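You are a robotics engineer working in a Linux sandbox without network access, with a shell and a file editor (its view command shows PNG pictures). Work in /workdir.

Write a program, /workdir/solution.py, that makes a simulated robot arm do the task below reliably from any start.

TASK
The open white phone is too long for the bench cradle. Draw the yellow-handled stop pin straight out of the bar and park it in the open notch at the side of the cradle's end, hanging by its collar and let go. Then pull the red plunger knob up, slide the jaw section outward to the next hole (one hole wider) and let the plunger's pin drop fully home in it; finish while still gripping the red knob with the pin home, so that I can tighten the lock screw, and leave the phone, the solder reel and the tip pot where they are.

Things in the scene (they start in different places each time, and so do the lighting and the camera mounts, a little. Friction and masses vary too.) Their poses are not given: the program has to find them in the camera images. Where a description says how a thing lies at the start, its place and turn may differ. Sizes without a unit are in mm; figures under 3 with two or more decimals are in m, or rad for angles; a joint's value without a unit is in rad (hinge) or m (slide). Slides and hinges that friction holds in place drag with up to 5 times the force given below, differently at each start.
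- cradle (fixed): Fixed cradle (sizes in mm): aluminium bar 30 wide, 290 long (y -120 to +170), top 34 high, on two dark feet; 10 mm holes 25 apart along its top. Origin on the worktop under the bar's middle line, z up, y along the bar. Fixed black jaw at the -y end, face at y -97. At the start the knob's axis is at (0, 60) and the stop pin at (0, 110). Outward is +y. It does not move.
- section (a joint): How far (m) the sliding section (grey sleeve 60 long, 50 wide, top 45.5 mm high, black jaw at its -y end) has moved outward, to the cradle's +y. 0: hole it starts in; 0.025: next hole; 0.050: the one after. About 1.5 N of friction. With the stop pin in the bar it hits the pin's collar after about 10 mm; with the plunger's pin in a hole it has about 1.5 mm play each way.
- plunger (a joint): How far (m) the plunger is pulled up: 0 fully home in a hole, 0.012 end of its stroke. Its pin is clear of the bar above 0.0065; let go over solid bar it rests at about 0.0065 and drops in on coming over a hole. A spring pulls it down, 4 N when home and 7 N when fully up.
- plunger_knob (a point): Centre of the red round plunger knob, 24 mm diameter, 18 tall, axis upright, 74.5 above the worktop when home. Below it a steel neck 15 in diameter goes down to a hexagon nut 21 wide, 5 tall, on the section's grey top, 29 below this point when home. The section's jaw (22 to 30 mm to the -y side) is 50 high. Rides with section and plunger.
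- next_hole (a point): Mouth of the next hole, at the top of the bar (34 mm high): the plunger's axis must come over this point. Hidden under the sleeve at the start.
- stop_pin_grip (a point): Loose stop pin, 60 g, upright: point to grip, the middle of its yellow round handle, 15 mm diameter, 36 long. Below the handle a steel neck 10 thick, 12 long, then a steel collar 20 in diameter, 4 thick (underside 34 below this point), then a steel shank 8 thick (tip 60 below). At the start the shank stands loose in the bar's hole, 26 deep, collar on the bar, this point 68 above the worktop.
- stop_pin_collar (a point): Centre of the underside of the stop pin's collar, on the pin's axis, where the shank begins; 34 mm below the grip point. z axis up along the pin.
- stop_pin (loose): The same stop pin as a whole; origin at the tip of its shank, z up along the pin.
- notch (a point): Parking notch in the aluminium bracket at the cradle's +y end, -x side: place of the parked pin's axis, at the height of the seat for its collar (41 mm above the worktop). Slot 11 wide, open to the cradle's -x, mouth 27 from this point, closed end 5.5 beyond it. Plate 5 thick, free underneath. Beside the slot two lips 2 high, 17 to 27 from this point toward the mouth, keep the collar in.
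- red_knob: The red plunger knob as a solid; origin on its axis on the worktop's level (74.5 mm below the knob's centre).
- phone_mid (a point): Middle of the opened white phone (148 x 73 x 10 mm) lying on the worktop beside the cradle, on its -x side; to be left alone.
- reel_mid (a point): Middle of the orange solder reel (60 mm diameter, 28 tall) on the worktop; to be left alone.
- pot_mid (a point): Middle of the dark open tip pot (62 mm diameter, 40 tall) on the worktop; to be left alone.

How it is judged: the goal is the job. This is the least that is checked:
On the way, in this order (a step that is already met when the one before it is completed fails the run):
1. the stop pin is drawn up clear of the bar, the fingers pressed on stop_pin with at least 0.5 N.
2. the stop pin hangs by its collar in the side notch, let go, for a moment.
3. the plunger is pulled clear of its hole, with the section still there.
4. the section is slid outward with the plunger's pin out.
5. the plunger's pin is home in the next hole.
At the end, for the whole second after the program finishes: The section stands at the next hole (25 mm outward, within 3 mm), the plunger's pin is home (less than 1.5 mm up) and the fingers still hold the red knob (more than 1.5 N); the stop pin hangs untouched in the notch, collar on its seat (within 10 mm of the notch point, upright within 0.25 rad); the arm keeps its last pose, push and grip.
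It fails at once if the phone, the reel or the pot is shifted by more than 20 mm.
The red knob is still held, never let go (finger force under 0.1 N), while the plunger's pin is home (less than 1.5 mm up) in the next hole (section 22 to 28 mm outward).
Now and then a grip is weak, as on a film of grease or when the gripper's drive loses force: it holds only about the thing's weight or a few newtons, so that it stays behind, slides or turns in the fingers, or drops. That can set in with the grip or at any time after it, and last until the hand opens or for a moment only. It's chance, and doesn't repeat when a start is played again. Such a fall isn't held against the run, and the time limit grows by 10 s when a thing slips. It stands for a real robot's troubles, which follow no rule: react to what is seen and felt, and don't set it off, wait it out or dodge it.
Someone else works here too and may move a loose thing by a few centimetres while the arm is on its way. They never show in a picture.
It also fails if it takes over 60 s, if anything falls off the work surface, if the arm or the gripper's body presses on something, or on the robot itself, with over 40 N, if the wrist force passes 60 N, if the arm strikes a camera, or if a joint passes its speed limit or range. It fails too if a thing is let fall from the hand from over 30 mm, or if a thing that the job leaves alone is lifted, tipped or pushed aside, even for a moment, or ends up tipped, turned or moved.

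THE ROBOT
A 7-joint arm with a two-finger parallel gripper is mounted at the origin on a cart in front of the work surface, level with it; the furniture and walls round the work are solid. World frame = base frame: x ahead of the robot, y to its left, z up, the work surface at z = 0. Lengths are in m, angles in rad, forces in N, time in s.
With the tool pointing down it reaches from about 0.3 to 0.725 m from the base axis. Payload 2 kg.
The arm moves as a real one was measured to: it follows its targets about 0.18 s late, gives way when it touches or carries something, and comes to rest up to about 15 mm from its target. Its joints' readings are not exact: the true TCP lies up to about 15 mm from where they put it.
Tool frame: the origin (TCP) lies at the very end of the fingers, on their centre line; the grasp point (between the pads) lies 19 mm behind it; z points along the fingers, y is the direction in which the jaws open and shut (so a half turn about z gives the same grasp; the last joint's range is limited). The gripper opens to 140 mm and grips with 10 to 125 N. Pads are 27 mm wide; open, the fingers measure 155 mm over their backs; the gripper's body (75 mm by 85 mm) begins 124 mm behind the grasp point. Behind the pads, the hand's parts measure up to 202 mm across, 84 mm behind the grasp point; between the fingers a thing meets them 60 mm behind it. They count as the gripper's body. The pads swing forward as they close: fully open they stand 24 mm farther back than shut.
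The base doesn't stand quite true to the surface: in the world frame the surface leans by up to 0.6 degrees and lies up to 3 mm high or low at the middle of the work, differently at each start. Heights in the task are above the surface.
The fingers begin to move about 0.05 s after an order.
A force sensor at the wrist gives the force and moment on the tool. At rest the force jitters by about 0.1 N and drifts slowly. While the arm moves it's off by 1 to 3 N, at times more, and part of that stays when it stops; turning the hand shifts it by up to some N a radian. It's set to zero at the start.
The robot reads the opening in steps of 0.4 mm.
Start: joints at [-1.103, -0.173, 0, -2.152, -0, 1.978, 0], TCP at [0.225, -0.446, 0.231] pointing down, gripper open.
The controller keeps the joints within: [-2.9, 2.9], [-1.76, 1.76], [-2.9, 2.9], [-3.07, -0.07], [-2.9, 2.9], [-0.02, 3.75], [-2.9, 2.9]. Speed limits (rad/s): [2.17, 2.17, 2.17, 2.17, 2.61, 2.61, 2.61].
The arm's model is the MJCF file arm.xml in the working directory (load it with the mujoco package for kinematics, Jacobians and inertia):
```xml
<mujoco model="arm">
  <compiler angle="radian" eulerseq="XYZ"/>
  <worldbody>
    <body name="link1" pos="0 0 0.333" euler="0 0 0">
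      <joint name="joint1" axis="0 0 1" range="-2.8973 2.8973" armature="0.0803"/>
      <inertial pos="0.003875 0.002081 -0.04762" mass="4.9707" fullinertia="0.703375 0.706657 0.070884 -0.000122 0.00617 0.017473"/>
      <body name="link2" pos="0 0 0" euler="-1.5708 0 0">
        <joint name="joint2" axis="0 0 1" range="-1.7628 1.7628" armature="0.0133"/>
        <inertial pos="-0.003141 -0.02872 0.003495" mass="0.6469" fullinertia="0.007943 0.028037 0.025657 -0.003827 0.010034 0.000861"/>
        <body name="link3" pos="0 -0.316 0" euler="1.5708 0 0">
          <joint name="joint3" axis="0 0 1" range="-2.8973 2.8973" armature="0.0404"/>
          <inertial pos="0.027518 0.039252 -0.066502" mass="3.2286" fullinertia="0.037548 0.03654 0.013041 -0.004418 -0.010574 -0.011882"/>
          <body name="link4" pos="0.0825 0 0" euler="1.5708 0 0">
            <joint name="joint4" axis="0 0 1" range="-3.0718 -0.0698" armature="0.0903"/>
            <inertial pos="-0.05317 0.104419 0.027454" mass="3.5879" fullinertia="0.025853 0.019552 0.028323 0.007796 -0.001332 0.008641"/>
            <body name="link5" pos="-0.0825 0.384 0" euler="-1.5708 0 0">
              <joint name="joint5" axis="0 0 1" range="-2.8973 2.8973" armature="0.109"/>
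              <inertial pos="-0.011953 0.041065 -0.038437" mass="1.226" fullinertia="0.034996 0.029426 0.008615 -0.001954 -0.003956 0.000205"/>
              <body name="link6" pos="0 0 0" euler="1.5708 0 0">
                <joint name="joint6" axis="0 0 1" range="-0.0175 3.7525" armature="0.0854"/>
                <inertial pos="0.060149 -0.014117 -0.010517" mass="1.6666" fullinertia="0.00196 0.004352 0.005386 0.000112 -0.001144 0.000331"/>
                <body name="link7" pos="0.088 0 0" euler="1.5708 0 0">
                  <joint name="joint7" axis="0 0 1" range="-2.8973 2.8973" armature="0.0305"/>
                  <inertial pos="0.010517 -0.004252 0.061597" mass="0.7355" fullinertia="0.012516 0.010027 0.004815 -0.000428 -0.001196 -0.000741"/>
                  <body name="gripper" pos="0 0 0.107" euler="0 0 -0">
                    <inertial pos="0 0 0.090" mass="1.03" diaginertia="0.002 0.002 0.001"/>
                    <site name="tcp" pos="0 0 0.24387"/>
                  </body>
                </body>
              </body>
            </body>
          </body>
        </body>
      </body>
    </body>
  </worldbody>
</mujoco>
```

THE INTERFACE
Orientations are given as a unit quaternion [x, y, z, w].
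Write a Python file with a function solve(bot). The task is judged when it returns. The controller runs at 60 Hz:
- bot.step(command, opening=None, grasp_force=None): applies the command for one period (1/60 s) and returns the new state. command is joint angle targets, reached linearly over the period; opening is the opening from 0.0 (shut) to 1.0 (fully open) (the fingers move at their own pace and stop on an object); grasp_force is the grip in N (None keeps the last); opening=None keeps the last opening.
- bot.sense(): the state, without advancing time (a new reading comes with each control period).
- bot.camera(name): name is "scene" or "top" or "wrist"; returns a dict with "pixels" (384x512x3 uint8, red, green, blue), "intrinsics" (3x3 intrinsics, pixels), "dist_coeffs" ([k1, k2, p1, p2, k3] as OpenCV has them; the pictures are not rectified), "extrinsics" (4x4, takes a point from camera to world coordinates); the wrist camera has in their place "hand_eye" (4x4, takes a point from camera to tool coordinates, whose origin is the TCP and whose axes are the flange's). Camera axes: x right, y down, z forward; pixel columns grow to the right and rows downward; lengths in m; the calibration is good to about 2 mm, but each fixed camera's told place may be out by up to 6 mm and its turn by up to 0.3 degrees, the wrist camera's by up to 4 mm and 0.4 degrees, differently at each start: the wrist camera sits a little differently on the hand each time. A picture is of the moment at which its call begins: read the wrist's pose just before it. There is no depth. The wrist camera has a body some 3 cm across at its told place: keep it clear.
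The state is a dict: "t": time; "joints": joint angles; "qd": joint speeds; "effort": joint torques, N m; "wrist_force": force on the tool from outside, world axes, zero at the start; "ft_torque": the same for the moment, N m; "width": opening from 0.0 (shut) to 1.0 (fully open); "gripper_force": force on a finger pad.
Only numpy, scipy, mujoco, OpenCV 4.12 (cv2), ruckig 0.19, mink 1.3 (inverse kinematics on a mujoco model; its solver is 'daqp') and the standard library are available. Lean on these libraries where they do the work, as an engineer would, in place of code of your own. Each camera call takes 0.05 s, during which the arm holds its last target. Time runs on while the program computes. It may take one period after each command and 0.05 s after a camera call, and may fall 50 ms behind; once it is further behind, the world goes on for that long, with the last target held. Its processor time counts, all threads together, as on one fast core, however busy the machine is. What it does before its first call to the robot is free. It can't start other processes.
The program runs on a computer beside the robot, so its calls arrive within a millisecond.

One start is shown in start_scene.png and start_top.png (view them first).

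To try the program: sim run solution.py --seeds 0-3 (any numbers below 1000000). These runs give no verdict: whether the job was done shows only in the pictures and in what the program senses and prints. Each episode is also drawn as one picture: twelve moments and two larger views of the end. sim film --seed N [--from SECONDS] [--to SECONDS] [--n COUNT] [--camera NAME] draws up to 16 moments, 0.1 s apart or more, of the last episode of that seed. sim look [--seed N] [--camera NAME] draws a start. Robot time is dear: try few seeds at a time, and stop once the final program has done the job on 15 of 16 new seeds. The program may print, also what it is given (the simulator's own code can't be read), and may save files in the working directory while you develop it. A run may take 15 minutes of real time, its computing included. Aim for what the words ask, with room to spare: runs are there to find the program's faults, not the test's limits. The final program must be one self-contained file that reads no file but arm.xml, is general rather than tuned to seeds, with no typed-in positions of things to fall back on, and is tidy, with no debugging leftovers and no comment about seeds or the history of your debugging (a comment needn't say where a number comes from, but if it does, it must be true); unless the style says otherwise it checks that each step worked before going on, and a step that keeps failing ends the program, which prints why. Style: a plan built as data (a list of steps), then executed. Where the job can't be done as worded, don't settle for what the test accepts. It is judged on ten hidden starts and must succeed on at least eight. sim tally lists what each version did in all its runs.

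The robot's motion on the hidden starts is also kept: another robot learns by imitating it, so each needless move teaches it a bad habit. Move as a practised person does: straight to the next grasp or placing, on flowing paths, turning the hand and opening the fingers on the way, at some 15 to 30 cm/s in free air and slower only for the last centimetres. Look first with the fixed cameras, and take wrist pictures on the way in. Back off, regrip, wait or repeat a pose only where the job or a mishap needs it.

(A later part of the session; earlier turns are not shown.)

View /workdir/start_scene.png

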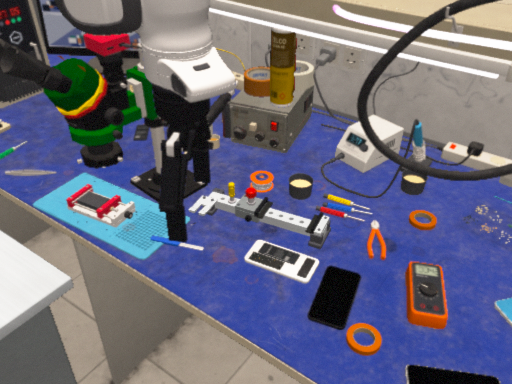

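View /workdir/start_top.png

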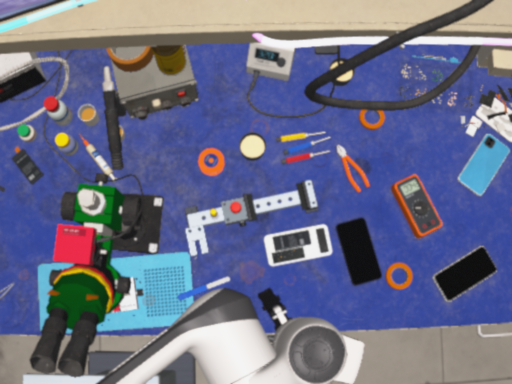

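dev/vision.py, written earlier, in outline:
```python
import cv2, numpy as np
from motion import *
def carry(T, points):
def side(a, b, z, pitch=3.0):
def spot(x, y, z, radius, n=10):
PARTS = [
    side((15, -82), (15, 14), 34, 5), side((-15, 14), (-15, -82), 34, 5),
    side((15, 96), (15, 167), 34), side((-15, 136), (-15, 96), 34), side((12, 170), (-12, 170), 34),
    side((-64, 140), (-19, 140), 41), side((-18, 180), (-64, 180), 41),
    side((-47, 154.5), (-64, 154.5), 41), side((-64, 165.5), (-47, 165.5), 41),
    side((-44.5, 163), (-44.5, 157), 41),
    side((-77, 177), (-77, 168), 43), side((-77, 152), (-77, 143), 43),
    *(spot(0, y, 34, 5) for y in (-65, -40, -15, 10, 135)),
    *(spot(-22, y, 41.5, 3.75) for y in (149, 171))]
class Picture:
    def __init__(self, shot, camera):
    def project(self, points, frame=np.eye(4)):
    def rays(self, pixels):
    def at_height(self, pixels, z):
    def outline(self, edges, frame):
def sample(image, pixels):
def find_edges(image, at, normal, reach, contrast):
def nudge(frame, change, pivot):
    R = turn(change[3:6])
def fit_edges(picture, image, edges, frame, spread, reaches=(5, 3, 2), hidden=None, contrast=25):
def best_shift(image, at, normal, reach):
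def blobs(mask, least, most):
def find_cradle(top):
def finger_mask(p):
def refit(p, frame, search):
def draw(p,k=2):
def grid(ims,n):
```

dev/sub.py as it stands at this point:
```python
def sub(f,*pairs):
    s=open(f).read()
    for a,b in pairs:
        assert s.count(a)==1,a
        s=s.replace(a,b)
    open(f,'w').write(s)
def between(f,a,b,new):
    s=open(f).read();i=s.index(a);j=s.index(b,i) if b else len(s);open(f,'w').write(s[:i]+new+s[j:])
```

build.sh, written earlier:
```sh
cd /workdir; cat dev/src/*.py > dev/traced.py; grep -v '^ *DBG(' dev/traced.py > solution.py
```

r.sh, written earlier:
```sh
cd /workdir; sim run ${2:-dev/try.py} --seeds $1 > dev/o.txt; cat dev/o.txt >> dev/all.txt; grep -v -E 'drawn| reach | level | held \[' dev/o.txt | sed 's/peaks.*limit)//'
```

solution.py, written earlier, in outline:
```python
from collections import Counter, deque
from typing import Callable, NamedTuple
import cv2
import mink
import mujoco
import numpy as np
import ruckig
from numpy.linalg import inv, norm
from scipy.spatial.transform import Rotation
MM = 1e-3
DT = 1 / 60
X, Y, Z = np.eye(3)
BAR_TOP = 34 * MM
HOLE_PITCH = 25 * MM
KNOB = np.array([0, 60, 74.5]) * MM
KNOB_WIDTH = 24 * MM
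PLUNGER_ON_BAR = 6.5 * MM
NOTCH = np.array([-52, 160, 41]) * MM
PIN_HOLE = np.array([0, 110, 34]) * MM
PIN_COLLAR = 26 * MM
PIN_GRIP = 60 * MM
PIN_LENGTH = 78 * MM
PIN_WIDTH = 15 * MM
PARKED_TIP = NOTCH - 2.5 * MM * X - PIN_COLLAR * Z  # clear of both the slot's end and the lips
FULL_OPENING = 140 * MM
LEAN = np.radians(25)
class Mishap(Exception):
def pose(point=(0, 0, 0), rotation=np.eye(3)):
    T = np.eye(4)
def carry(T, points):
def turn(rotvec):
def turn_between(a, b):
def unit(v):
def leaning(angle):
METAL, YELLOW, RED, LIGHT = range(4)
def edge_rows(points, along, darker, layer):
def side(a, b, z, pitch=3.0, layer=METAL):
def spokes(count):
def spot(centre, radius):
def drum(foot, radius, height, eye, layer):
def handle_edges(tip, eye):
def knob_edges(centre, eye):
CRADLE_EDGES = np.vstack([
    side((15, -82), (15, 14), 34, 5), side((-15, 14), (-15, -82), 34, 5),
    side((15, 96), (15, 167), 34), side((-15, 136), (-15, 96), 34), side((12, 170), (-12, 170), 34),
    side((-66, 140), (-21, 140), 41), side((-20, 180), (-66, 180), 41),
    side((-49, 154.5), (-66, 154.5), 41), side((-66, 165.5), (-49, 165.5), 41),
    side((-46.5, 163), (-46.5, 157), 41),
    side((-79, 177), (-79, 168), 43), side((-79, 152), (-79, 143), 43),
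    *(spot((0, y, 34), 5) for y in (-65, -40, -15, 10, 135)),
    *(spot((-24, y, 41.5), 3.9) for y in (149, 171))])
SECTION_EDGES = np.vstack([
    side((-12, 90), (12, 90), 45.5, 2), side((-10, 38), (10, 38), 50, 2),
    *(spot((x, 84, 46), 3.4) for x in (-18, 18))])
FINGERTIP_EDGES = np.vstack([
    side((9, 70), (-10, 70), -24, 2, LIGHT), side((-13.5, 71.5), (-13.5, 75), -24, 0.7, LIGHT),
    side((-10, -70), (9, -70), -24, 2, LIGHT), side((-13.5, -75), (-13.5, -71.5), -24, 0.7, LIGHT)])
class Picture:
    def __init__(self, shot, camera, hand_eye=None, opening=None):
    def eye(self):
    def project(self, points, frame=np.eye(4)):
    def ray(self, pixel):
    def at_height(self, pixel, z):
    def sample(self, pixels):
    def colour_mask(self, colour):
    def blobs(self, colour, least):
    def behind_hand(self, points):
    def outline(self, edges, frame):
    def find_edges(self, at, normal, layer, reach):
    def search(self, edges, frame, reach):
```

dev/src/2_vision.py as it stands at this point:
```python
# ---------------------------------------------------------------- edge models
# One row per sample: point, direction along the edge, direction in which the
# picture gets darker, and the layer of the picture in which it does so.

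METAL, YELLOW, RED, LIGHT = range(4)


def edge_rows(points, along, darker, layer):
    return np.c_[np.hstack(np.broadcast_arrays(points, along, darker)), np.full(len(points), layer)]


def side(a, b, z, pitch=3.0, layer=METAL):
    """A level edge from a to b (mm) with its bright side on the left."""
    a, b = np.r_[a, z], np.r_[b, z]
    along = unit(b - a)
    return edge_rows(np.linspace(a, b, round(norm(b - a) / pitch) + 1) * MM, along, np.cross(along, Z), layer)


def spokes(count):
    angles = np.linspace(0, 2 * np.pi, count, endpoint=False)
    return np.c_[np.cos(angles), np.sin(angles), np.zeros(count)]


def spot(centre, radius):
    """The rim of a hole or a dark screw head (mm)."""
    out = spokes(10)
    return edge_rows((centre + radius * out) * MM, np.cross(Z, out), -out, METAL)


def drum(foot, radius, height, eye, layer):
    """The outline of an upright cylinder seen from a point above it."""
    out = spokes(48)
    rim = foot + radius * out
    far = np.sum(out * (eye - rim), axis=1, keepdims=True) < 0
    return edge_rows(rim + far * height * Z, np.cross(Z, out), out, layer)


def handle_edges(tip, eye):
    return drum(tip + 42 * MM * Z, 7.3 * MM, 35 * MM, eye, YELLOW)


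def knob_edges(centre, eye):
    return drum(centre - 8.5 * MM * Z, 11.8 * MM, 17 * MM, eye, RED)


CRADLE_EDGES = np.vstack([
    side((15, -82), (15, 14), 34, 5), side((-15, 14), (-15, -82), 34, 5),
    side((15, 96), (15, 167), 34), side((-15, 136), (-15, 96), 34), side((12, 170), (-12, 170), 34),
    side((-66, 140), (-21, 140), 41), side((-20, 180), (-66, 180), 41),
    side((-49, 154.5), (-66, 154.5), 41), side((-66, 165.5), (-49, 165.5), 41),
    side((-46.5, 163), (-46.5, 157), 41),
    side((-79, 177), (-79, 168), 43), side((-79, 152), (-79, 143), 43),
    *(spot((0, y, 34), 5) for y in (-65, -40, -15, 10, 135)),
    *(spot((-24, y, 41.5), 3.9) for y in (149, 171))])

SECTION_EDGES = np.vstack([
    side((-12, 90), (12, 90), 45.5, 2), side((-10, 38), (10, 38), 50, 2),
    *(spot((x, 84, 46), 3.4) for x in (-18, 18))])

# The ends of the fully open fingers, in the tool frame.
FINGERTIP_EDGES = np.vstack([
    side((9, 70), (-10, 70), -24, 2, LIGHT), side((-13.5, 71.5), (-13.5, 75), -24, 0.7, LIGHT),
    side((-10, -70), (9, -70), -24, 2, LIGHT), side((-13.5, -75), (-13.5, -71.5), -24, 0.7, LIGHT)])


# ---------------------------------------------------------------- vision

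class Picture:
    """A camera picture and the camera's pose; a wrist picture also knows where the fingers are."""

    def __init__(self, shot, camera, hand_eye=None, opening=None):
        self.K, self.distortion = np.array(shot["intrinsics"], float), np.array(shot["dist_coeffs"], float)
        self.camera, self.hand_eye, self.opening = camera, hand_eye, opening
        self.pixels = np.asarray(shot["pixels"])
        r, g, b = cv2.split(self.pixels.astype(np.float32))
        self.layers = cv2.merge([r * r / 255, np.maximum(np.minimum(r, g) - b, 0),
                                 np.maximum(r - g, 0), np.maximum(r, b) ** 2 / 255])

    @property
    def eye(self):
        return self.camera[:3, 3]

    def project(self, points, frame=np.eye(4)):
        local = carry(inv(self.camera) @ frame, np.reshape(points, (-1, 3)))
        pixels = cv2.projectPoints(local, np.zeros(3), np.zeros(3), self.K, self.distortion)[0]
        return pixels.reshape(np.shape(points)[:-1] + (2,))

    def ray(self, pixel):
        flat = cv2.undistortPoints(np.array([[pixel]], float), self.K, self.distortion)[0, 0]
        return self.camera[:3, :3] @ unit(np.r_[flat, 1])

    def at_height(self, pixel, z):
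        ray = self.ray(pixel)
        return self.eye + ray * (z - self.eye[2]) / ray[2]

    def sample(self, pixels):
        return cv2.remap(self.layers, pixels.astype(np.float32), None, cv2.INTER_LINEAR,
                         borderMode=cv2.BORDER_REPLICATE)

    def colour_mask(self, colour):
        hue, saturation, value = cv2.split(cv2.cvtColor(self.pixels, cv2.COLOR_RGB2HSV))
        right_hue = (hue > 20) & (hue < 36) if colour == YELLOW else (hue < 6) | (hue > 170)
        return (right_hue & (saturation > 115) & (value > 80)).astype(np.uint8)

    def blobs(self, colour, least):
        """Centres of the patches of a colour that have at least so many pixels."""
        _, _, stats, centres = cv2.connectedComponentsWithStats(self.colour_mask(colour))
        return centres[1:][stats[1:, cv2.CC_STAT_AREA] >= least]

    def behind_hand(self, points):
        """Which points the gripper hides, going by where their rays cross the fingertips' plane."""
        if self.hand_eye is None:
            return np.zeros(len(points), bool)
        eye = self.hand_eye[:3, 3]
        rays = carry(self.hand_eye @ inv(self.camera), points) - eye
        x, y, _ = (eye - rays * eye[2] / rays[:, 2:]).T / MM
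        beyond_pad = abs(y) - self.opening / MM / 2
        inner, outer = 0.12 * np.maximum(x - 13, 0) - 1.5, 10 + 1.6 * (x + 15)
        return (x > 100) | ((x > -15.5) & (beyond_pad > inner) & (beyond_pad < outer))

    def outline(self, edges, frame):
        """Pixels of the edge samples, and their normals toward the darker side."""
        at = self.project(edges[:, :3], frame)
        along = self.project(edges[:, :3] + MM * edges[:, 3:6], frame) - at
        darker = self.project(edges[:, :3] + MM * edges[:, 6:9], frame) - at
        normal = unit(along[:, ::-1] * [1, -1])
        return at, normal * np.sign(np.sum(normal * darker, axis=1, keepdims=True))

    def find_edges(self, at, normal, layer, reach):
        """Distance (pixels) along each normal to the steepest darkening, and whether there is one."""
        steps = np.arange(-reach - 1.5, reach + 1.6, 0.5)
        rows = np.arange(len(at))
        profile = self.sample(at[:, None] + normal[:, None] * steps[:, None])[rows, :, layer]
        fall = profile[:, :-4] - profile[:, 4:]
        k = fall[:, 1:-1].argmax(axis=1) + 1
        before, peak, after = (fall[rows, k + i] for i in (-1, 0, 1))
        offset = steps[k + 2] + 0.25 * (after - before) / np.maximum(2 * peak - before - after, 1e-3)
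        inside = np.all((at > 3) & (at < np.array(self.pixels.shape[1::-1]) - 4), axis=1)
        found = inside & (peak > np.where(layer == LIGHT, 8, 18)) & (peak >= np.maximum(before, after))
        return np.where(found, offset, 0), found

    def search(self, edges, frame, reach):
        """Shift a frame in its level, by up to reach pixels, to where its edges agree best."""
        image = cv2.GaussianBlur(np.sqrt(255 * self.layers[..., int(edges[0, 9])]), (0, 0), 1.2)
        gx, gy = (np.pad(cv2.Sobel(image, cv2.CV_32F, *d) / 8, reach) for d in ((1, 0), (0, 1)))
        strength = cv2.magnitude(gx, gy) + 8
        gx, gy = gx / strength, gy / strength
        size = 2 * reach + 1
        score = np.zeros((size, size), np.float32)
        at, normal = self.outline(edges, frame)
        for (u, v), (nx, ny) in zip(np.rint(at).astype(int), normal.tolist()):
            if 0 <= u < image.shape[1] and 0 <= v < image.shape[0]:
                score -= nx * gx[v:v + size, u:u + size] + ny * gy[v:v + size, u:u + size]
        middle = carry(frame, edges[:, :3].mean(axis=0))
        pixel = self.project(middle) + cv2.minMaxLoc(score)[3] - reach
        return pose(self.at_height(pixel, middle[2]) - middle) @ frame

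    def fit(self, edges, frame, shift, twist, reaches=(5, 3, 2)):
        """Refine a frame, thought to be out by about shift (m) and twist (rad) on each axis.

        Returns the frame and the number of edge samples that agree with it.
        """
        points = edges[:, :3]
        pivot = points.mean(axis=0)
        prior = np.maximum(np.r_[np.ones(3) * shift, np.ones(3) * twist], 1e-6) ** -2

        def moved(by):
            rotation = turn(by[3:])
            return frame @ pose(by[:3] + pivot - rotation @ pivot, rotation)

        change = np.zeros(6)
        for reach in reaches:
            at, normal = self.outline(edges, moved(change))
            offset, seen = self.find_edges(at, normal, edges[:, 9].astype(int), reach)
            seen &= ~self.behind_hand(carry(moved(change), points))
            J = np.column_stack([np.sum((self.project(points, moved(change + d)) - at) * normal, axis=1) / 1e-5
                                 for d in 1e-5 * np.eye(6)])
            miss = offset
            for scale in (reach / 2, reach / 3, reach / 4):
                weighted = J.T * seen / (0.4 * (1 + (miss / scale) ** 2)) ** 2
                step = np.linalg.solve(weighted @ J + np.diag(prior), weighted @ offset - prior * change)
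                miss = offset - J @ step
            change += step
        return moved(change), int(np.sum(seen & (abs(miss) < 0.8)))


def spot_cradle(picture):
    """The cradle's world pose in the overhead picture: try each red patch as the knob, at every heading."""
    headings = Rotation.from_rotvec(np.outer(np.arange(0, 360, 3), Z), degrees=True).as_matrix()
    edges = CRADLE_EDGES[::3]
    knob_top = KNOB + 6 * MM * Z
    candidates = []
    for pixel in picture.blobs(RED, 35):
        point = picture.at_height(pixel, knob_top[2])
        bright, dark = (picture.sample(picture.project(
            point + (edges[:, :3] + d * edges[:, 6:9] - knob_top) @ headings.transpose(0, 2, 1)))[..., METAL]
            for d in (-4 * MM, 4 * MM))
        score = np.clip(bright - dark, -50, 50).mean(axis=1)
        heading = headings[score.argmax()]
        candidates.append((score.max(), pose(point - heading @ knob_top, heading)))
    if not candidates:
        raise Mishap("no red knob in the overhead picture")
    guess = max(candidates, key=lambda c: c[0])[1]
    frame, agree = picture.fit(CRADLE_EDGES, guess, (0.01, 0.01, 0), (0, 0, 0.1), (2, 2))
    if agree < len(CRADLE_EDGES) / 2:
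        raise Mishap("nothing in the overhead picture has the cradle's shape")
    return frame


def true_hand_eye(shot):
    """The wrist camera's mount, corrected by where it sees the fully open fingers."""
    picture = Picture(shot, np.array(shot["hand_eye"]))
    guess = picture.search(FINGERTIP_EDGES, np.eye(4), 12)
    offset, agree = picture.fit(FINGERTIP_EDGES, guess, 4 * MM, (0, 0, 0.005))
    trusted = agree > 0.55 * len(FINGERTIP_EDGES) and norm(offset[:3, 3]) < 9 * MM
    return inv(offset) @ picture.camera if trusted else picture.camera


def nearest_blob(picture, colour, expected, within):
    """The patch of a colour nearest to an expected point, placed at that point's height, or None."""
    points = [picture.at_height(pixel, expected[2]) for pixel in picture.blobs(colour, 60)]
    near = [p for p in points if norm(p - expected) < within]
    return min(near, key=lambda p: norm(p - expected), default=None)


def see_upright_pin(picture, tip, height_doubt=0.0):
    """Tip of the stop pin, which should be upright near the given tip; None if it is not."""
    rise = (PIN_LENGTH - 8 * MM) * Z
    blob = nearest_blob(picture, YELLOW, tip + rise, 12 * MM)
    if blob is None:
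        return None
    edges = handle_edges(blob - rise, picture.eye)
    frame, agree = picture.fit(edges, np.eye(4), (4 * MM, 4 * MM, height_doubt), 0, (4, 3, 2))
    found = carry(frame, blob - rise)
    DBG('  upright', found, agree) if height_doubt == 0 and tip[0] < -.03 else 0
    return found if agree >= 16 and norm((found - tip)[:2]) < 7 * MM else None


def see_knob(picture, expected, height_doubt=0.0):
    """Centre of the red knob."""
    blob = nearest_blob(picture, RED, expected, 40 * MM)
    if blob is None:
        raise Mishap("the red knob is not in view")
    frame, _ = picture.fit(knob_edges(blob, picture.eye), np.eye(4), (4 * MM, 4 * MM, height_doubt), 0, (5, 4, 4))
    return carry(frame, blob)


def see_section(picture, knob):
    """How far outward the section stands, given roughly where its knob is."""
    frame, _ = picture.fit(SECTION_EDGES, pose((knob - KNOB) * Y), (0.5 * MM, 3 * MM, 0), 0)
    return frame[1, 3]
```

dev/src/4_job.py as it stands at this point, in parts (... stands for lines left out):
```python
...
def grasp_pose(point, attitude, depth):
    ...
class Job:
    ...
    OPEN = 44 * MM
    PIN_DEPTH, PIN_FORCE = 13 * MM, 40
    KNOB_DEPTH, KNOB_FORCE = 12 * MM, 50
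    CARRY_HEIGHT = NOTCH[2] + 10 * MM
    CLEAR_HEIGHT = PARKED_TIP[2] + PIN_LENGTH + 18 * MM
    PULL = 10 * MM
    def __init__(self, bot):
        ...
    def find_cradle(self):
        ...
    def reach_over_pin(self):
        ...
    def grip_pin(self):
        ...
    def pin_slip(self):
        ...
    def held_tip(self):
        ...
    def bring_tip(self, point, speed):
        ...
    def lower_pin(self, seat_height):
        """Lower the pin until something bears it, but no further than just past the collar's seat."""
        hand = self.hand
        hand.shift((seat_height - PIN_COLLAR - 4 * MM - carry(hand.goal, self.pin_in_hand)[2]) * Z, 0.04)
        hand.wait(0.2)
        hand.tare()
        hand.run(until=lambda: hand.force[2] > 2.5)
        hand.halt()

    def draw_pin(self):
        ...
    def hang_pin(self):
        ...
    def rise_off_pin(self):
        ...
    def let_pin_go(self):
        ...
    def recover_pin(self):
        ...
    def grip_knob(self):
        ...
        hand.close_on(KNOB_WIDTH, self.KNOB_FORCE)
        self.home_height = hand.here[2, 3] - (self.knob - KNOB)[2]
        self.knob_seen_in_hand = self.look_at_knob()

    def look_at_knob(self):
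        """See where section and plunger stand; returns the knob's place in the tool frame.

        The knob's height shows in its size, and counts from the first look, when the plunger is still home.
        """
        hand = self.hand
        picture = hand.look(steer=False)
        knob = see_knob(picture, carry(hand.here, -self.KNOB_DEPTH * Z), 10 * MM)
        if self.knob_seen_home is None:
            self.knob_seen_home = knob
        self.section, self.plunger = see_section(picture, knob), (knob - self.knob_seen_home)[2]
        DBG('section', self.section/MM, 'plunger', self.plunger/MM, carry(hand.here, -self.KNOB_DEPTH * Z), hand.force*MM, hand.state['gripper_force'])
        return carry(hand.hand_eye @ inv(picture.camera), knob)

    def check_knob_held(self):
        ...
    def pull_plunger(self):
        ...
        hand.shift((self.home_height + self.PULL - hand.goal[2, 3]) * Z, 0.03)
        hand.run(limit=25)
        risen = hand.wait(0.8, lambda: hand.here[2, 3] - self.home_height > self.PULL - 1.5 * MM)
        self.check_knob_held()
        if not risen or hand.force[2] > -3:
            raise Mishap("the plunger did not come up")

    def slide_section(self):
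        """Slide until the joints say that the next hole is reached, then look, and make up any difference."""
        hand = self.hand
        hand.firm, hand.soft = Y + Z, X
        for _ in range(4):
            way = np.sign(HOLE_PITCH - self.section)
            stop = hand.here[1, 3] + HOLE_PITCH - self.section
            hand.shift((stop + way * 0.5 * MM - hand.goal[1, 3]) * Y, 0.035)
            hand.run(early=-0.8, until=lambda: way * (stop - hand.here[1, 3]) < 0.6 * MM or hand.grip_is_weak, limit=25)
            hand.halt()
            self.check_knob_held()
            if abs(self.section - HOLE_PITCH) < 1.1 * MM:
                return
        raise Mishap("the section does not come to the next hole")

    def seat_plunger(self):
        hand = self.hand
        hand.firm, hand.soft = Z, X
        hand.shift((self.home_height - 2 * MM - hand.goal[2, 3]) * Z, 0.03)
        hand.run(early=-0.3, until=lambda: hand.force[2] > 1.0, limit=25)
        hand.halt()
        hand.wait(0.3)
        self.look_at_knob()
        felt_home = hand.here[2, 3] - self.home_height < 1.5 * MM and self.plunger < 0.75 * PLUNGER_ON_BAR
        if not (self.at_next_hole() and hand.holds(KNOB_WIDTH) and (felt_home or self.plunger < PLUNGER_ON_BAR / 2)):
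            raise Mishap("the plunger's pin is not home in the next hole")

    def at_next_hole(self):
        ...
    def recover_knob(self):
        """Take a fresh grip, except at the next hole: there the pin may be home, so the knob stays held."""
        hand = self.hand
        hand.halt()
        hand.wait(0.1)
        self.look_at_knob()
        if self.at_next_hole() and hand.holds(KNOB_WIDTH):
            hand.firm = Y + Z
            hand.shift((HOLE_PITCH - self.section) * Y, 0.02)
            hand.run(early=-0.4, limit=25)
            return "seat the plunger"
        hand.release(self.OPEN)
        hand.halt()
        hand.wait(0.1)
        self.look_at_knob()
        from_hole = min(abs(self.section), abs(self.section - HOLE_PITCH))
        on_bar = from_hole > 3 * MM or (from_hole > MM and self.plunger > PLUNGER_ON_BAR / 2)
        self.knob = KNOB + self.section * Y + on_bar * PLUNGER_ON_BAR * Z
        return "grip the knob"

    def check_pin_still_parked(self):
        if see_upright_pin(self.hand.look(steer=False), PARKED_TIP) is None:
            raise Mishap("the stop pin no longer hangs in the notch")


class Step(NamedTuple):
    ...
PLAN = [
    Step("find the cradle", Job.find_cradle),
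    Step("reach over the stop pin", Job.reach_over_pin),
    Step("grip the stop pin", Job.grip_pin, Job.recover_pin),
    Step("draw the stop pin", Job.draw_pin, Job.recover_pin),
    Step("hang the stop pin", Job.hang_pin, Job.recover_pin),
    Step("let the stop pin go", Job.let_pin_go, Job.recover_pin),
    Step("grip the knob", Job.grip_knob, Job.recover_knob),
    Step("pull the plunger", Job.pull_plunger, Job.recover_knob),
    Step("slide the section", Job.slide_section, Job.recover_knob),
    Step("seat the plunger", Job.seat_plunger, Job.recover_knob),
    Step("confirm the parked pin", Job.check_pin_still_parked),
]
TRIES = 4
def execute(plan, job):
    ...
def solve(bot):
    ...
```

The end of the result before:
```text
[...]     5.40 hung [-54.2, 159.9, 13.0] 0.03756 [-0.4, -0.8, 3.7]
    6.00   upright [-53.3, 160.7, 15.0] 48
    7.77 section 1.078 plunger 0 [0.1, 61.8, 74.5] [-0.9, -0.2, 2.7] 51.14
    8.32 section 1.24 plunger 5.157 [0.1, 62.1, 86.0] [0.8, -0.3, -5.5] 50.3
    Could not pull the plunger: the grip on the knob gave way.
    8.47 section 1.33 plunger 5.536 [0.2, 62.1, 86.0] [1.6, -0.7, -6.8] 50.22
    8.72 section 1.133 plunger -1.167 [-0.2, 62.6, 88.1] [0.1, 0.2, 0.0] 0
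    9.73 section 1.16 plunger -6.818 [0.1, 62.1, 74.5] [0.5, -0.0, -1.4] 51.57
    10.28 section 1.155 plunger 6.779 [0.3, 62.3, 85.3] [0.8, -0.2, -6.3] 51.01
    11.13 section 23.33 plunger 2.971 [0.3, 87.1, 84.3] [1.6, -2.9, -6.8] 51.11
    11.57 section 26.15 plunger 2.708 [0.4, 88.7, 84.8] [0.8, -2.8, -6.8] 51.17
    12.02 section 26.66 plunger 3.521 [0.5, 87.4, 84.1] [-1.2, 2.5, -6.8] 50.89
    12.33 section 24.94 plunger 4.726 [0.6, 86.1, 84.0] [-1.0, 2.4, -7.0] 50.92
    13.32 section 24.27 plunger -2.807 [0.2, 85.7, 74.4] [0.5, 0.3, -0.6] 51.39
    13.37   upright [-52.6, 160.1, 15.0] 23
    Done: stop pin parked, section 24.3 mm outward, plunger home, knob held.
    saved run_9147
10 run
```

```bash
cd /workdir; cat > dev/t4.py <<'E'
import sys,pickle; sys.path.insert(0,'dev');sys.path.insert(0,'.')
from solution import *
from vision import grid,show
np.set_printoptions(precision=2,suppress=True,linewidth=200)
S=Servo(mujoco.MjModel.from_xml_path('arm.xml'));ims=[]
def draw(p,EF):
    im=cv2.resize(p.pixels,None,fx=3,fy=3,interpolation=cv2.INTER_CUBIC)
    for E,F in EF:
        at,n=p.outline(E,F);o,s=p.find_edges(at,n,E[:,9].astype(int),3);s&=~p.behind_hand(carry(F,E[:,:3]))
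        for a,ss,oo in zip(at,s,o): cv2.circle(im,tuple(np.rint(a*3+1).astype(int)),1,((0,200,0) if abs(oo)<.8 else (255,0,255)) if ss else (0,150,255),-1)
    return im[200:1152,500:950]
for k in sys.argv[1:]:
    log,pics,_=pickle.load(open(f'dev/run_{k}.pkl','rb'));he=true_hand_eye(pics[0]);C=spot_cradle(Picture(pics[1],np.array(pics[1]['extrinsics'])));print(k)
    for i,c in enumerate(pics[2:]):
        p=Picture(c,inv(C)@S.tcp(c['s']['joints'])@he,he,c['s']['width']*.14)
        if i==0: o,a=p.fit(CRADLE_EDGES,p.search(CRADLE_EDGES,np.eye(4),50),.01,.015,(6,4,2))
        elif i==1: o,a=p.fit(np.vstack([CRADLE_EDGES, handle_edges(PIN_HOLE-.026*Z, p.eye), knob_edges(KNOB, p.eye)]),np.eye(4),.003,.01)
        else: o,a=p.fit(CRADLE_EDGES,np.eye(4),(.002,.002,.0007),(0,0,.003),(4,2))
        if not 18<c['s']['width']*140<26: C=C@o;continue
        p.camera=inv(o)@p.camera;e=carry(p.camera@inv(he),-.012*Z);kn=see_knob(p,e,.01);s=see_section(p,kn)
        p.layers[...,2]=cv2.GaussianBlur(p.layers[...,2],(0,0),2);k2=see_knob(p,e,.01)
        print('  ',round(c['s']['t'],2),a,show(o@pose([0,.09,.04])),round(s*1e3,2),kn*1e3,(kn-e)*1e3,k2*1e3,(k2-e)*1e3)
        ims.append(draw(p,[(CRADLE_EDGES,np.eye(4)),(SECTION_EDGES,pose(s*Y))]))
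cv2.imwrite('dev/a.png',grid([ims[i] for i in (0,2,3,6)],4))
E
python3 dev/t4.py 1018 9147 7472 7652
```

View /workdir/dev/a.png

```text
1018
   7.52 145 [-0.18 92.08 39.67 -0.   -0.   -0.09] 1.01 [-0.24 61.61 77.82] [-0.43  2.3   3.19] [-0.03 61.97 74.53] [-0.22  2.67 -0.1 ]
   8.07 143 [-0.13 91.77 40.09 -0.   -0.   -0.13] 0.59 [-0.35 62.01 87.55] [-0.5   2.35  2.36] [-0.05 62.35 85.01] [-0.2   2.68 -0.18]
   8.93 74 [-0.06 92.82 40.5   0.   -0.   -0.13] 23.55 [-0.54 84.82 86.7 ] [-0.61  2.09  2.81] [-0.07 85.17 83.86] [-0.15  2.44 -0.03]
   9.35 112 [ 0.12 92.37 40.88 -0.   -0.   -0.05] 26.68 [-0.63 88.11 87.15] [-0.59  2.09  3.33] [-0.23 88.45 84.21] [-0.18  2.42  0.39]
   10.18 113 [ 0.44 91.37 40.68 -0.   -0.   -0.11] 27.67 [-0.54 88.76 85.44] [-0.71  2.71  1.27] [-0.28 89.1  83.49] [-0.45  3.05 -0.69]
   10.57 113 [ 0.33 91.18 40.61 -0.   -0.   -0.11] 25.33 [-0.58 86.77 85.54] [-0.68  2.67  1.75] [-0.37 87.15 83.41] [-0.47  3.05 -0.38]
   11.52 112 [ 0.04 92.23 40.46 -0.   -0.   -0.11] 24.6 [-0.43 85.3  76.79] [-0.53  2.45  2.78] [-0.22 85.63 73.93] [-0.32  2.78 -0.08]
   11.57 112 [ 0.04 92.22 40.49 -0.   -0.   -0.11] 24.61 [-0.31 85.26 77.39] [-0.4   2.41  3.38] [-0.13 85.64 73.75] [-0.22  2.79 -0.26]
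9147
   7.72 145 [-0.24 91.85 39.27 -0.   -0.   -0.11] 1.1 [ 0.1  62.12 78.66] [-0.3   2.14  3.46] [ 0.1  62.77 69.15] [-0.3   2.8  -6.05]
   8.27 148 [-0.08 91.73 39.85 -0.   -0.   -0.1 ] 1.24 [-0.1  62.66 84.69] [-0.36  2.29 -0.94] [ 0.01 63.14 79.52] [-0.24  2.77 -6.11]
   8.42 151 [-0.1  91.69 39.49 -0.   -0.   -0.11] 1.33 [-0.28 62.76 84.79] [-0.53  2.31 -1.56] [ 0.01 63.16 80.61] [-0.24  2.71 -5.74]
   9.68 143 [-0.23 90.5  39.83 -0.   -0.   -0.02] 1.16 [-0.2  62.23 72.54] [-0.57  0.61 -2.26] [ 0.09 62.53 71.11] [-0.29  0.91 -3.69]
   10.23 147 [-0.05 90.34 40.01 -0.    0.   -0.05] 1.15 [-0.44 62.46 86.  ] [-0.81  0.56  0.53] [-0.01 62.88 81.59] [-0.39  0.97 -3.88]
   11.08 114 [-0.01 91.37 40.51 -0.   -0.   -0.06] 23.27 [-0.4  84.55 85.11] [-0.7   0.39  0.85] [ 0.04 85.02 80.73] [-0.27  0.87 -3.53]
   11.52 111 [ 0.09 91.01 40.63 -0.   -0.   -0.06] 26.15 [-0.19 87.68 82.21] [-0.48  0.48 -2.12] [-0.06 88.05 80.7 ] [-0.35  0.85 -3.63]
   11.97 109 [ 0.15 90.41 40.45 -0.   -0.   -0.12] 26.65 [-0.48 88.34 82.5 ] [-0.98  0.81 -1.28] [-0.02 88.78 79.5 ] [-0.53  1.25 -4.28]
   12.28 111 [ 0.16 90.46 40.45 -0.   -0.   -0.12] 24.92 [-0.51 86.62 82.92] [-1.    0.79 -0.47] [-0.04 87.09 79.18] [-0.53  1.26 -4.21]
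   13.27 113 [-0.11 90.72 40.48 -0.   -0.   -0.06] 24.26 [ 0.08 85.44 76.62] [-0.28  0.5   2.59] [-0.06 86.02 69.59] [-0.42  1.07 -4.44]
   13.32 113 [-0.1  90.71 40.52 -0.   -0.   -0.06] 24.28 [ 0.05 85.47 76.67] [-0.3   0.51  2.67] [-0.1  86.04 69.59] [-0.45  1.08 -4.41]
7472
   7.62 143 [-0.12 91.33 39.83 -0.   -0.    0.01] 0.75 [ 0.18 61.3  76.64] [-0.29  1.33  2.31] [-0.01 61.77 70.95] [-0.48  1.8  -3.38]
   8.17 151 [-0.06 91.14 39.87 -0.   -0.   -0.  ] 0.81 [ 0.35 61.5  90.08] [-0.09  1.22  4.66] [ 0.04 62.04 81.9 ] [-0.4   1.76 -3.52]
   9.03 118 [ 0.13 92.01 40.52 -0.   -0.    0.01] 23.58 [-0.05 84.32 85.37] [-0.45  1.12  1.81] [-0.08 84.84 79.47] [-0.48  1.64 -4.09]
   9.48 116 [ 0.25 91.85 40.91 -0.   -0.   -0.01] 25.86 [-0.26 86.72 84.53] [-0.66  1.04  1.33] [ 0.01 87.25 79.84] [-0.39  1.58 -3.35]
   10.42 113 [-0.06 91.75 40.39 -0.   -0.    0.02] 26.97 [-0.11 87.51 75.25] [-0.47  1.3   1.23] [-0.11 88.02 70.12] [-0.47  1.81 -3.9 ]
   10.47 114 [-0.05 91.82 40.39 -0.   -0.    0.02] 27.0 [-0.12 87.49 75.23] [-0.5   1.26  1.19] [-0.06 88.   70.11] [-0.45  1.77 -3.93]
7652
   7.48 150 [-0.   91.46 39.38 -0.   -0.    0.08] 0.36 [ 0.01 60.91 77.28] [-0.36  1.56  2.25] [ 0.03 61.48 71.18] [-0.34  2.12 -3.85]
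   8.03 148 [ 0.1  91.11 39.44 -0.   -0.    0.04] 0.62 [-0.24 61.45 83.64] [-0.6   1.79 -2.39] [ 0.03 61.85 81.66] [-0.33  2.19 -4.37]
   8.18 149 [ 0.1  91.13 39.55 -0.   -0.    0.06] 0.68 [-0.17 61.3  86.35] [-0.48  1.61  0.19] [-0.   61.8  82.18] [-0.32  2.12 -3.98]
   9.23 149 [ 0.03 90.54 39.98 -0.   -0.    0.04] 0.35 [ 0.08 61.14 74.93] [-0.28  0.68  1.22] [ 0.08 61.44 72.03] [-0.28  0.98 -1.67]
   9.77 151 [ 0.06 90.19 40.19 -0.   -0.    0.01] 0.52 [ 0.23 61.13 87.77] [-0.1   0.43  3.47] [ 0.15 61.63 82.62] [-0.18  0.93 -1.68]
   10.63 118 [ 0.3  90.86 40.85 -0.   -0.   -0.  ] 23.81 [ 0.03 84.54 86.3 ] [-0.33  0.33  3.62] [ 0.08 85.12 80.1 ] [-0.28  0.91 -2.58]
   11.07 117 [ 0.51 90.72 41.04  0.   -0.    0.08] 25.99 [-0.66 87.05 82.93] [-0.91  0.47  0.34] [-0.1  87.35 80.65] [-0.35  0.76 -1.94]
   11.98 115 [ 0.3  90.84 40.8  -0.   -0.    0.05] 26.43 [-0.05 87.2  72.8 ] [-0.37  0.73 -0.39] [ 0.05 87.53 70.64] [-0.27  1.06 -2.55]
   12.03 115 [ 0.33 90.84 40.85 -0.   -0.    0.04] 26.42 [ 0.17 87.08 75.87] [-0.13  0.62  2.67] [ 0.02 87.54 70.3 ] [-0.28  1.08 -2.89]
```

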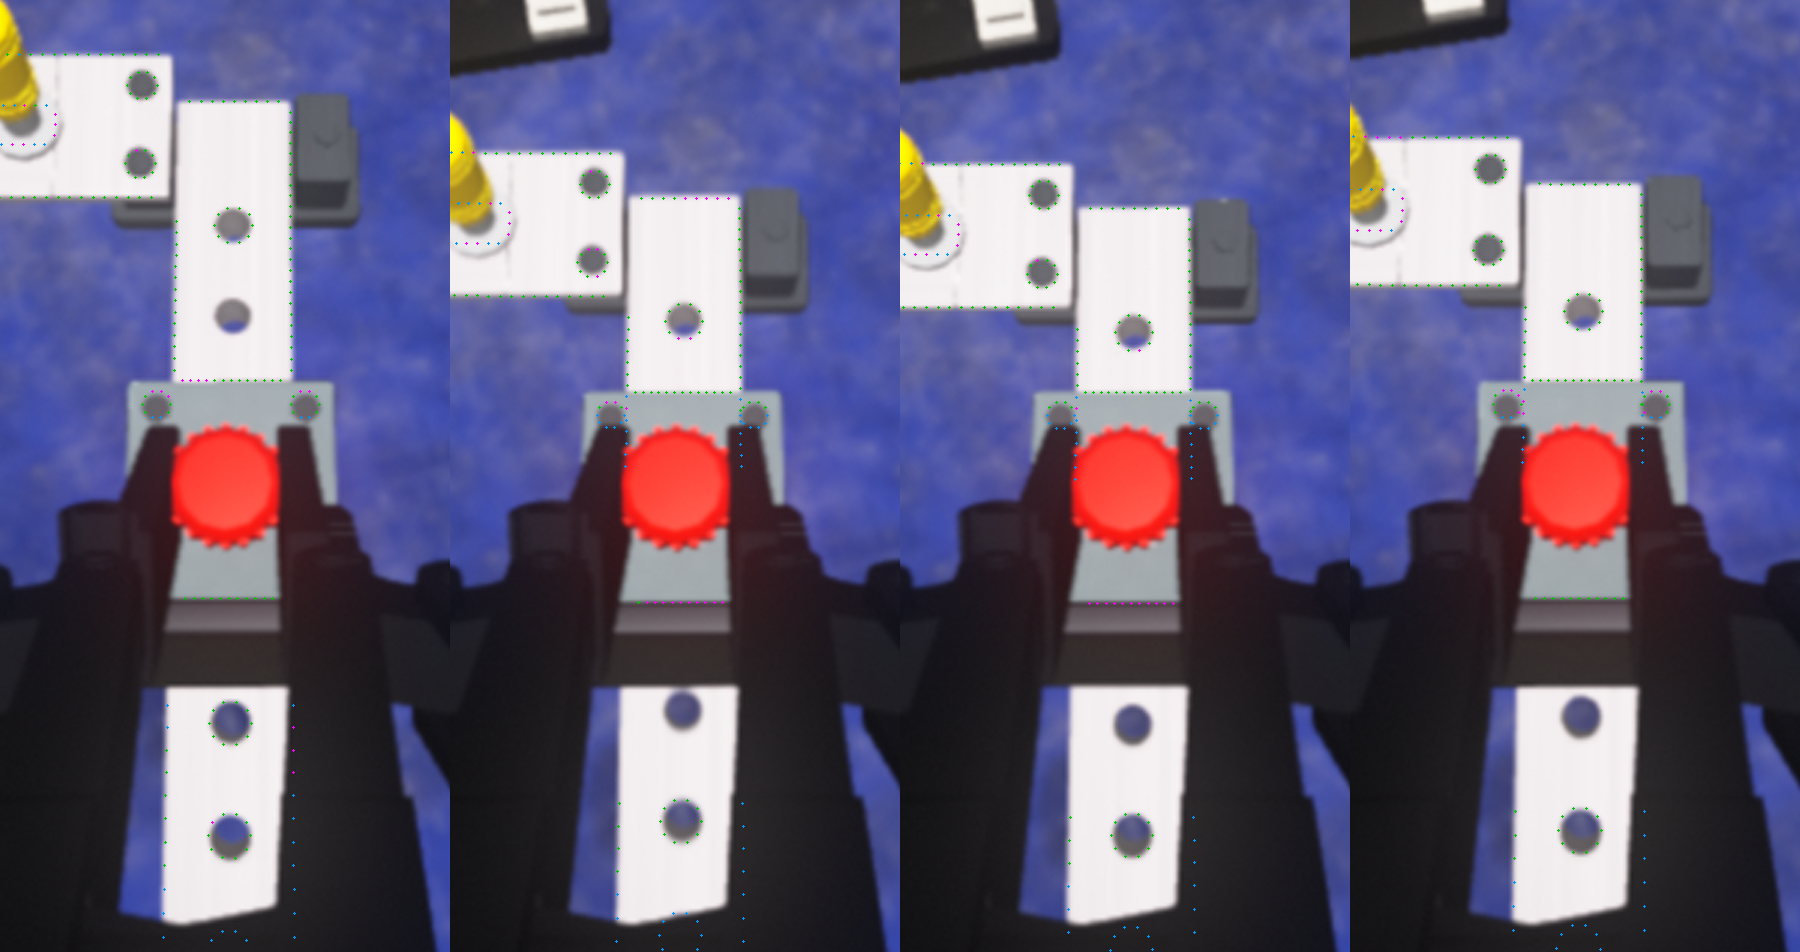

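```bash
cd /workdir; python3 - <<'E'
import sys;sys.path.insert(0,'dev')
from sub import *
f='dev/src/2_vision.py'
between(f,"SECTION_EDGES =","# The ends of the fully","")
between(f,"def see_section",None,"")
sub(f,('''        self.layers = cv2.merge([r * r / 255, np.maximum(np.minimum(r, g) - b, 0),
                                 np.maximum(r - g, 0), np.maximum(r, b) ** 2 / 255])''','''        yellow = np.maximum(np.minimum(r, g) - b, 0)
        red = cv2.GaussianBlur(np.maximum(r - g, 0), (0, 0), 2)  # smooths away the knob's knurling
        self.layers = cv2.merge([r * r / 255, yellow, 2 * red, np.maximum(r, b) ** 2 / 255])'''),
('''    frame, _ = picture.fit(knob_edges(blob, picture.eye), np.eye(4),''','''    edges = knob_edges(blob, picture.eye)
    clear_of_pads = abs(edges[:, 0] - blob[0]) < KNOB_WIDTH / 3
    frame, _ = picture.fit(edges[clear_of_pads], np.eye(4),'''),
("(4 * MM, 4 * MM, height_doubt), 0, (5, 4, 4))","(4 * MM, 4 * MM, height_doubt), 0, (5, 4, 4))"))
f='dev/src/4_job.py'
sub(f,("self.section, self.plunger = see_section(picture, knob), (knob - self.knob_seen_home)[2]","_, self.section, self.plunger = knob - self.knob_seen_home"),
("The knob's height shows in its size, and counts from the first look, when the plunger is still home.","The knob's height shows in its size. Both count from the first look, when nothing has moved yet."),
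("-self.KNOB_DEPTH * Z), 10 * MM)","-self.KNOB_DEPTH * Z), 20 * MM)"),
("PIN_COLLAR - 4 * MM - carry","PIN_COLLAR - 8 * MM - carry"),
("if see_upright_pin(self.hand.look(steer=False), PARKED_TIP) is None:","if nearest_blob(self.hand.look(steer=False), YELLOW, PARKED_TIP + PIN_GRIP * Z, 8 * MM) is None:"))
between(f,"    def slide_section","    def seat_plunger",'''    def slide_to_hole(self):
        """Slide by what the last look left to go, creeping for the last millimetres so as not to overshoot."""
        hand = self.hand
        hand.firm, hand.soft = Y + Z, X
        way = np.sign(HOLE_PITCH - self.section)
        stop = hand.here[1, 3] + HOLE_PITCH - self.section

        def arrived():
            return way * (stop - hand.here[1, 3]) < 0.4 * MM

        if not self.at_next_hole():
            hand.shift((stop - way * 4 * MM - hand.goal[1, 3]) * Y, 0.035)
            hand.run(early=0.15, until=lambda: arrived() or hand.grip_is_weak, limit=25)
        if self.at_next_hole() or not hand.grip_is_weak:
            hand.shift((stop + way * 0.5 * MM - hand.goal[1, 3]) * Y, 0.012)
            hand.run(early=-0.8, until=arrived, limit=25)
        hand.halt()
        hand.wait(0.12)

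    def slide_section(self):
        for _ in range(4):
            self.slide_to_hole()
            self.check_knob_held()
            if abs(self.section - HOLE_PITCH) < 1.2 * MM:
                return
        raise Mishap("the section does not come to the next hole")

''')
sub(f,('''            hand.firm = Y + Z
            hand.shift((HOLE_PITCH - self.section) * Y, 0.02)
            hand.run(early=-0.4, limit=25)
''','''            self.slide_to_hole()
'''))
E
cat > dev/inject.py <<'E'
import sys,json,importlib; sys.path.insert(0,'/workdir/dev')
T=importlib.import_module('try')
class Loose:
    """Test fault: holds the jaws just barely on the thing, from some time after grip n until the hand opens."""
    def __init__(s,bot,n,after,width,dur): s.bot,s.n,s.after,s.w,s.dur=bot,n,after,width,dur;s.k=0;s.t0=None
    def sense(s): return s.bot.sense()
    def camera(s,n): return s.bot.camera(n)
    def step(s,c,opening=None,grasp_force=None):
        st=s.bot.sense()
        if opening>0: s.t0=None
        elif s.t0 is None and st['gripper_force']>20: s.t0=st['t'];s.k+=1
        if s.t0 and s.k==s.n and 0<st['t']-s.t0-s.after<s.dur: opening=s.w/140
        return s.bot.step(c,opening,grasp_force)
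def solve(bot): T.solve(Loose(bot,*json.load(open('dev/fault.json'))))
E
sh dev/build.sh; sh dev/r.sh 15;  echo '[1,0.1,15.2,9]' > dev/fault.json; sh dev/r.sh 19 dev/inject.py; echo '[2,1.1,23.6,9]' > dev/fault.json; sh dev/r.sh 18 dev/inject.py
```

```text
undefined set()
unused ['max_velocity', 'target_position', 'max_jerk'] long []
seed 15: ran (12.0 s)
  : {'wrist_N': 10.57, 'joint_speed': 0.43}
  printed:
    3.35 slip [0.1, -0.1, 0.9] [0.0, -1.6, -0.1] 39.56
    4.07 slip [-0.1, -0.1, -1.2] [-1.3, -0.0, 0.6] 39.57
    5.23 slip [-0.1, 0.1, -2.1] [-0.4, -0.4, 4.6] 39.91
    5.23 hung [-54.1, 159.7, 11.7] 0.03632 [-0.4, -0.4, 4.6]
    5.83   upright [-53.9, 160.2, 15.0] 48
    7.58 section 0 plunger 0 [0.0, 61.5, 74.3] [-0.4, -0.8, 2.3] 51.13
    8.13 section 0.5478 plunger 10.2 [-0.0, 61.6, 85.7] [0.5, -0.8, -5.4] 50.28
    9.25 section 23.55 plunger 9.046 [0.1, 85.7, 84.0] [1.6, -5.7, -6.1] 50.5
    9.72 section 25.28 plunger 8.242 [0.1, 87.4, 83.4] [0.8, -5.9, -6.1] 50.47
    10.65 section 25.06 plunger -1.143 [0.2, 86.7, 74.5] [0.2, -0.5, 1.5] 50.88
    Done: stop pin parked, section 25.1 mm outward, plunger home, knob held.
    saved run_1018
1 run
seed 19: ran (12.87 s)
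  : {'wrist_N': 8.14, 'joint_speed': 0.51}
  printed:
    Could not draw the stop pin: the stop pin has left the fingers.
    4.67 slip [0.1, -0.0, -0.9] [-0.1, -0.1, -0.4] 39.69
    5.38 slip [-0.0, -0.0, -1.2] [-0.6, 0.2, -0.4] 39.7
    6.52 slip [0.0, 0.0, -1.5] [-0.4, -1.7, 5.3] 40.11
    6.52 hung [-53.2, 159.7, 14.0] 0.03808 [-0.4, -1.7, 5.3]
    7.10   upright [-53.5, 159.7, 15.0] 48
    8.87 section 0 plunger 0 [-0.2, 61.3, 74.6] [-0.2, -0.6, 2.4] 51.07
    9.42 section 0.3336 plunger 9.877 [-0.0, 61.4, 86.0] [0.2, -0.2, -5.6] 50.22
    10.65 section 25.44 plunger 9.135 [0.0, 86.8, 84.5] [0.8, -2.2, -6.3] 50.24
    11.52 section 25.3 plunger -1.066 [-0.1, 86.6, 74.9] [2.0, -0.7, -1.0] 50.53
    Done: stop pin parked, section 25.3 mm outward, plunger home, knob held.
    saved run_9147
    FORCE LOSS at [3.1]
1 run
seed 18: ran (13.67 s)
  : {'wrist_N': 8.73, 'joint_speed': 0.45}
  printed:
    3.47 slip [0.1, -0.0, 0.0] [0.1, -0.3, -0.1] 39.75
    4.18 slip [0.1, 0.0, -2.9] [-1.0, 1.2, -0.5] 39.75
    5.33 slip [-0.1, -0.0, -1.6] [-0.4, -0.7, 4.0] 40.16
    5.33 hung [-53.7, 160.0, 13.0] 0.03797 [-0.4, -0.7, 4.0]
    5.93   upright [-53.3, 159.8, 15.0] 48
    7.70 section 0 plunger 0 [0.2, 61.3, 74.1] [0.2, -0.1, 1.3] 51.01
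    8.23 section 0.228 plunger 10.55 [0.2, 61.4, 85.2] [1.2, -0.1, -5.1] 50.34
    8.92 section 14.35 plunger 9.342 [0.4, 76.0, 83.5] [1.5, -2.3, -6.1] 4.427
    Could not slide the section: the grip on the knob gave way.
    9.07 section 14.28 plunger 9.155 [0.4, 76.0, 82.7] [1.3, -1.4, -5.8] 4.436
    9.32 section 14.4 plunger 6.205 [0.3, 76.3, 85.5] [0.1, -0.2, 0.9] 0
    9.98 section 14.23 plunger 6.783 [0.5, 75.9, 80.4] [-0.7, 0.1, -0.5] 52.04
    10.32 section 14.18 plunger 9.025 [0.5, 75.9, 83.5] [1.1, -0.2, -6.8] 51.52
    11.33 section 24.7 plunger 9.653 [0.6, 86.9, 83.6] [1.1, -3.2, -7.1] 51.63
    12.32 section 24.52 plunger 0.6838 [0.3, 86.6, 74.4] [2.1, -0.4, -0.6] 51.93
    Done: stop pin parked, section 24.5 mm outward, plunger home, knob held.
    saved run_7472
    FORCE LOSS at [8.72]
1 run
```

```bash
cd /workdir; echo '[1,0.8,15.0,9]' > dev/fault.json; sh dev/r.sh 21 dev/inject.py; grep drawn dev/o.txt; echo '[1,1.1,15.0,9]' > dev/fault.json; sh dev/r.sh 22 dev/inject.py; grep drawn dev/o.txt; echo '[2,1.55,23.9,9]' > dev/fault.json; sh dev/r.sh 23 dev/inject.py
```

```text
seed 21: ran (9.33 s)
  : {'wrist_N': 2.15, 'joint_speed': 0.42}
  printed:
    3.27 slip [0.0, -0.0, -0.0] [0.3, -0.1, -0.1] 39.79
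    Could not hang the stop pin: the stop pin has left the fingers.
    Giving up: fallen.
    saved run_8508
    FORCE LOSS at [3.48]
1 run
seed 21 drawn, picture: /workdir/pics/film_48_21.png
seed 22: ran (9.23 s)
  : {'wrist_N': 2.5, 'joint_speed': 0.44}
  printed:
    3.18 slip [0.0, -0.0, 0.5] [-0.1, -0.1, -0.3] 39.72
    Could not hang the stop pin: the stop pin has left the fingers.
    Giving up: fallen.
    saved run_6253
    FORCE LOSS at [3.72]
1 run
seed 22 drawn, picture: /workdir/pics/film_49_22.png
seed 23: ran (11.55 s)
  : {'wrist_N': 9.41, 'joint_speed': 0.43}
  printed:
    3.27 slip [0.1, -0.2, 1.9] [0.1, -0.3, 0.3] 39.78
    3.98 slip [0.0, -0.0, -2.0] [-1.0, 0.5, 0.6] 39.79
    5.08 slip [0.1, -0.1, -0.7] [-0.5, -1.3, 4.7] 40.12
    5.08 hung [-53.2, 159.1, 14.2] 0.04027 [-0.5, -1.3, 4.7]
    5.67   upright [-55.0, 159.3, 15.0] 46
    7.43 section 0 plunger 0 [-0.2, 61.3, 74.2] [-0.2, 0.1, 2.1] 50.65
    7.98 section 0.08376 plunger 11.21 [-0.1, 61.2, 85.5] [0.4, -0.3, -5.5] 49.9
    9.15 section 23.16 plunger -0.02689 [0.2, 89.4, 86.9] [-1.7, -0.1, -0.7] 0.8769
    Could not slide the section: the grip on the knob gave way.
    9.30 section 23.33 plunger -0.954 [0.1, 88.9, 86.7] [-0.2, 1.0, 0.8] 0.8449
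    10.20 section 23.26 plunger -1.168 [0.2, 91.4, 86.8] [1.6, -0.7, -1.2] 0.7771
    Done: stop pin parked, section 23.3 mm outward, plunger home, knob held.
    saved run_9404
    FORCE LOSS at [8.92]
1 run
```

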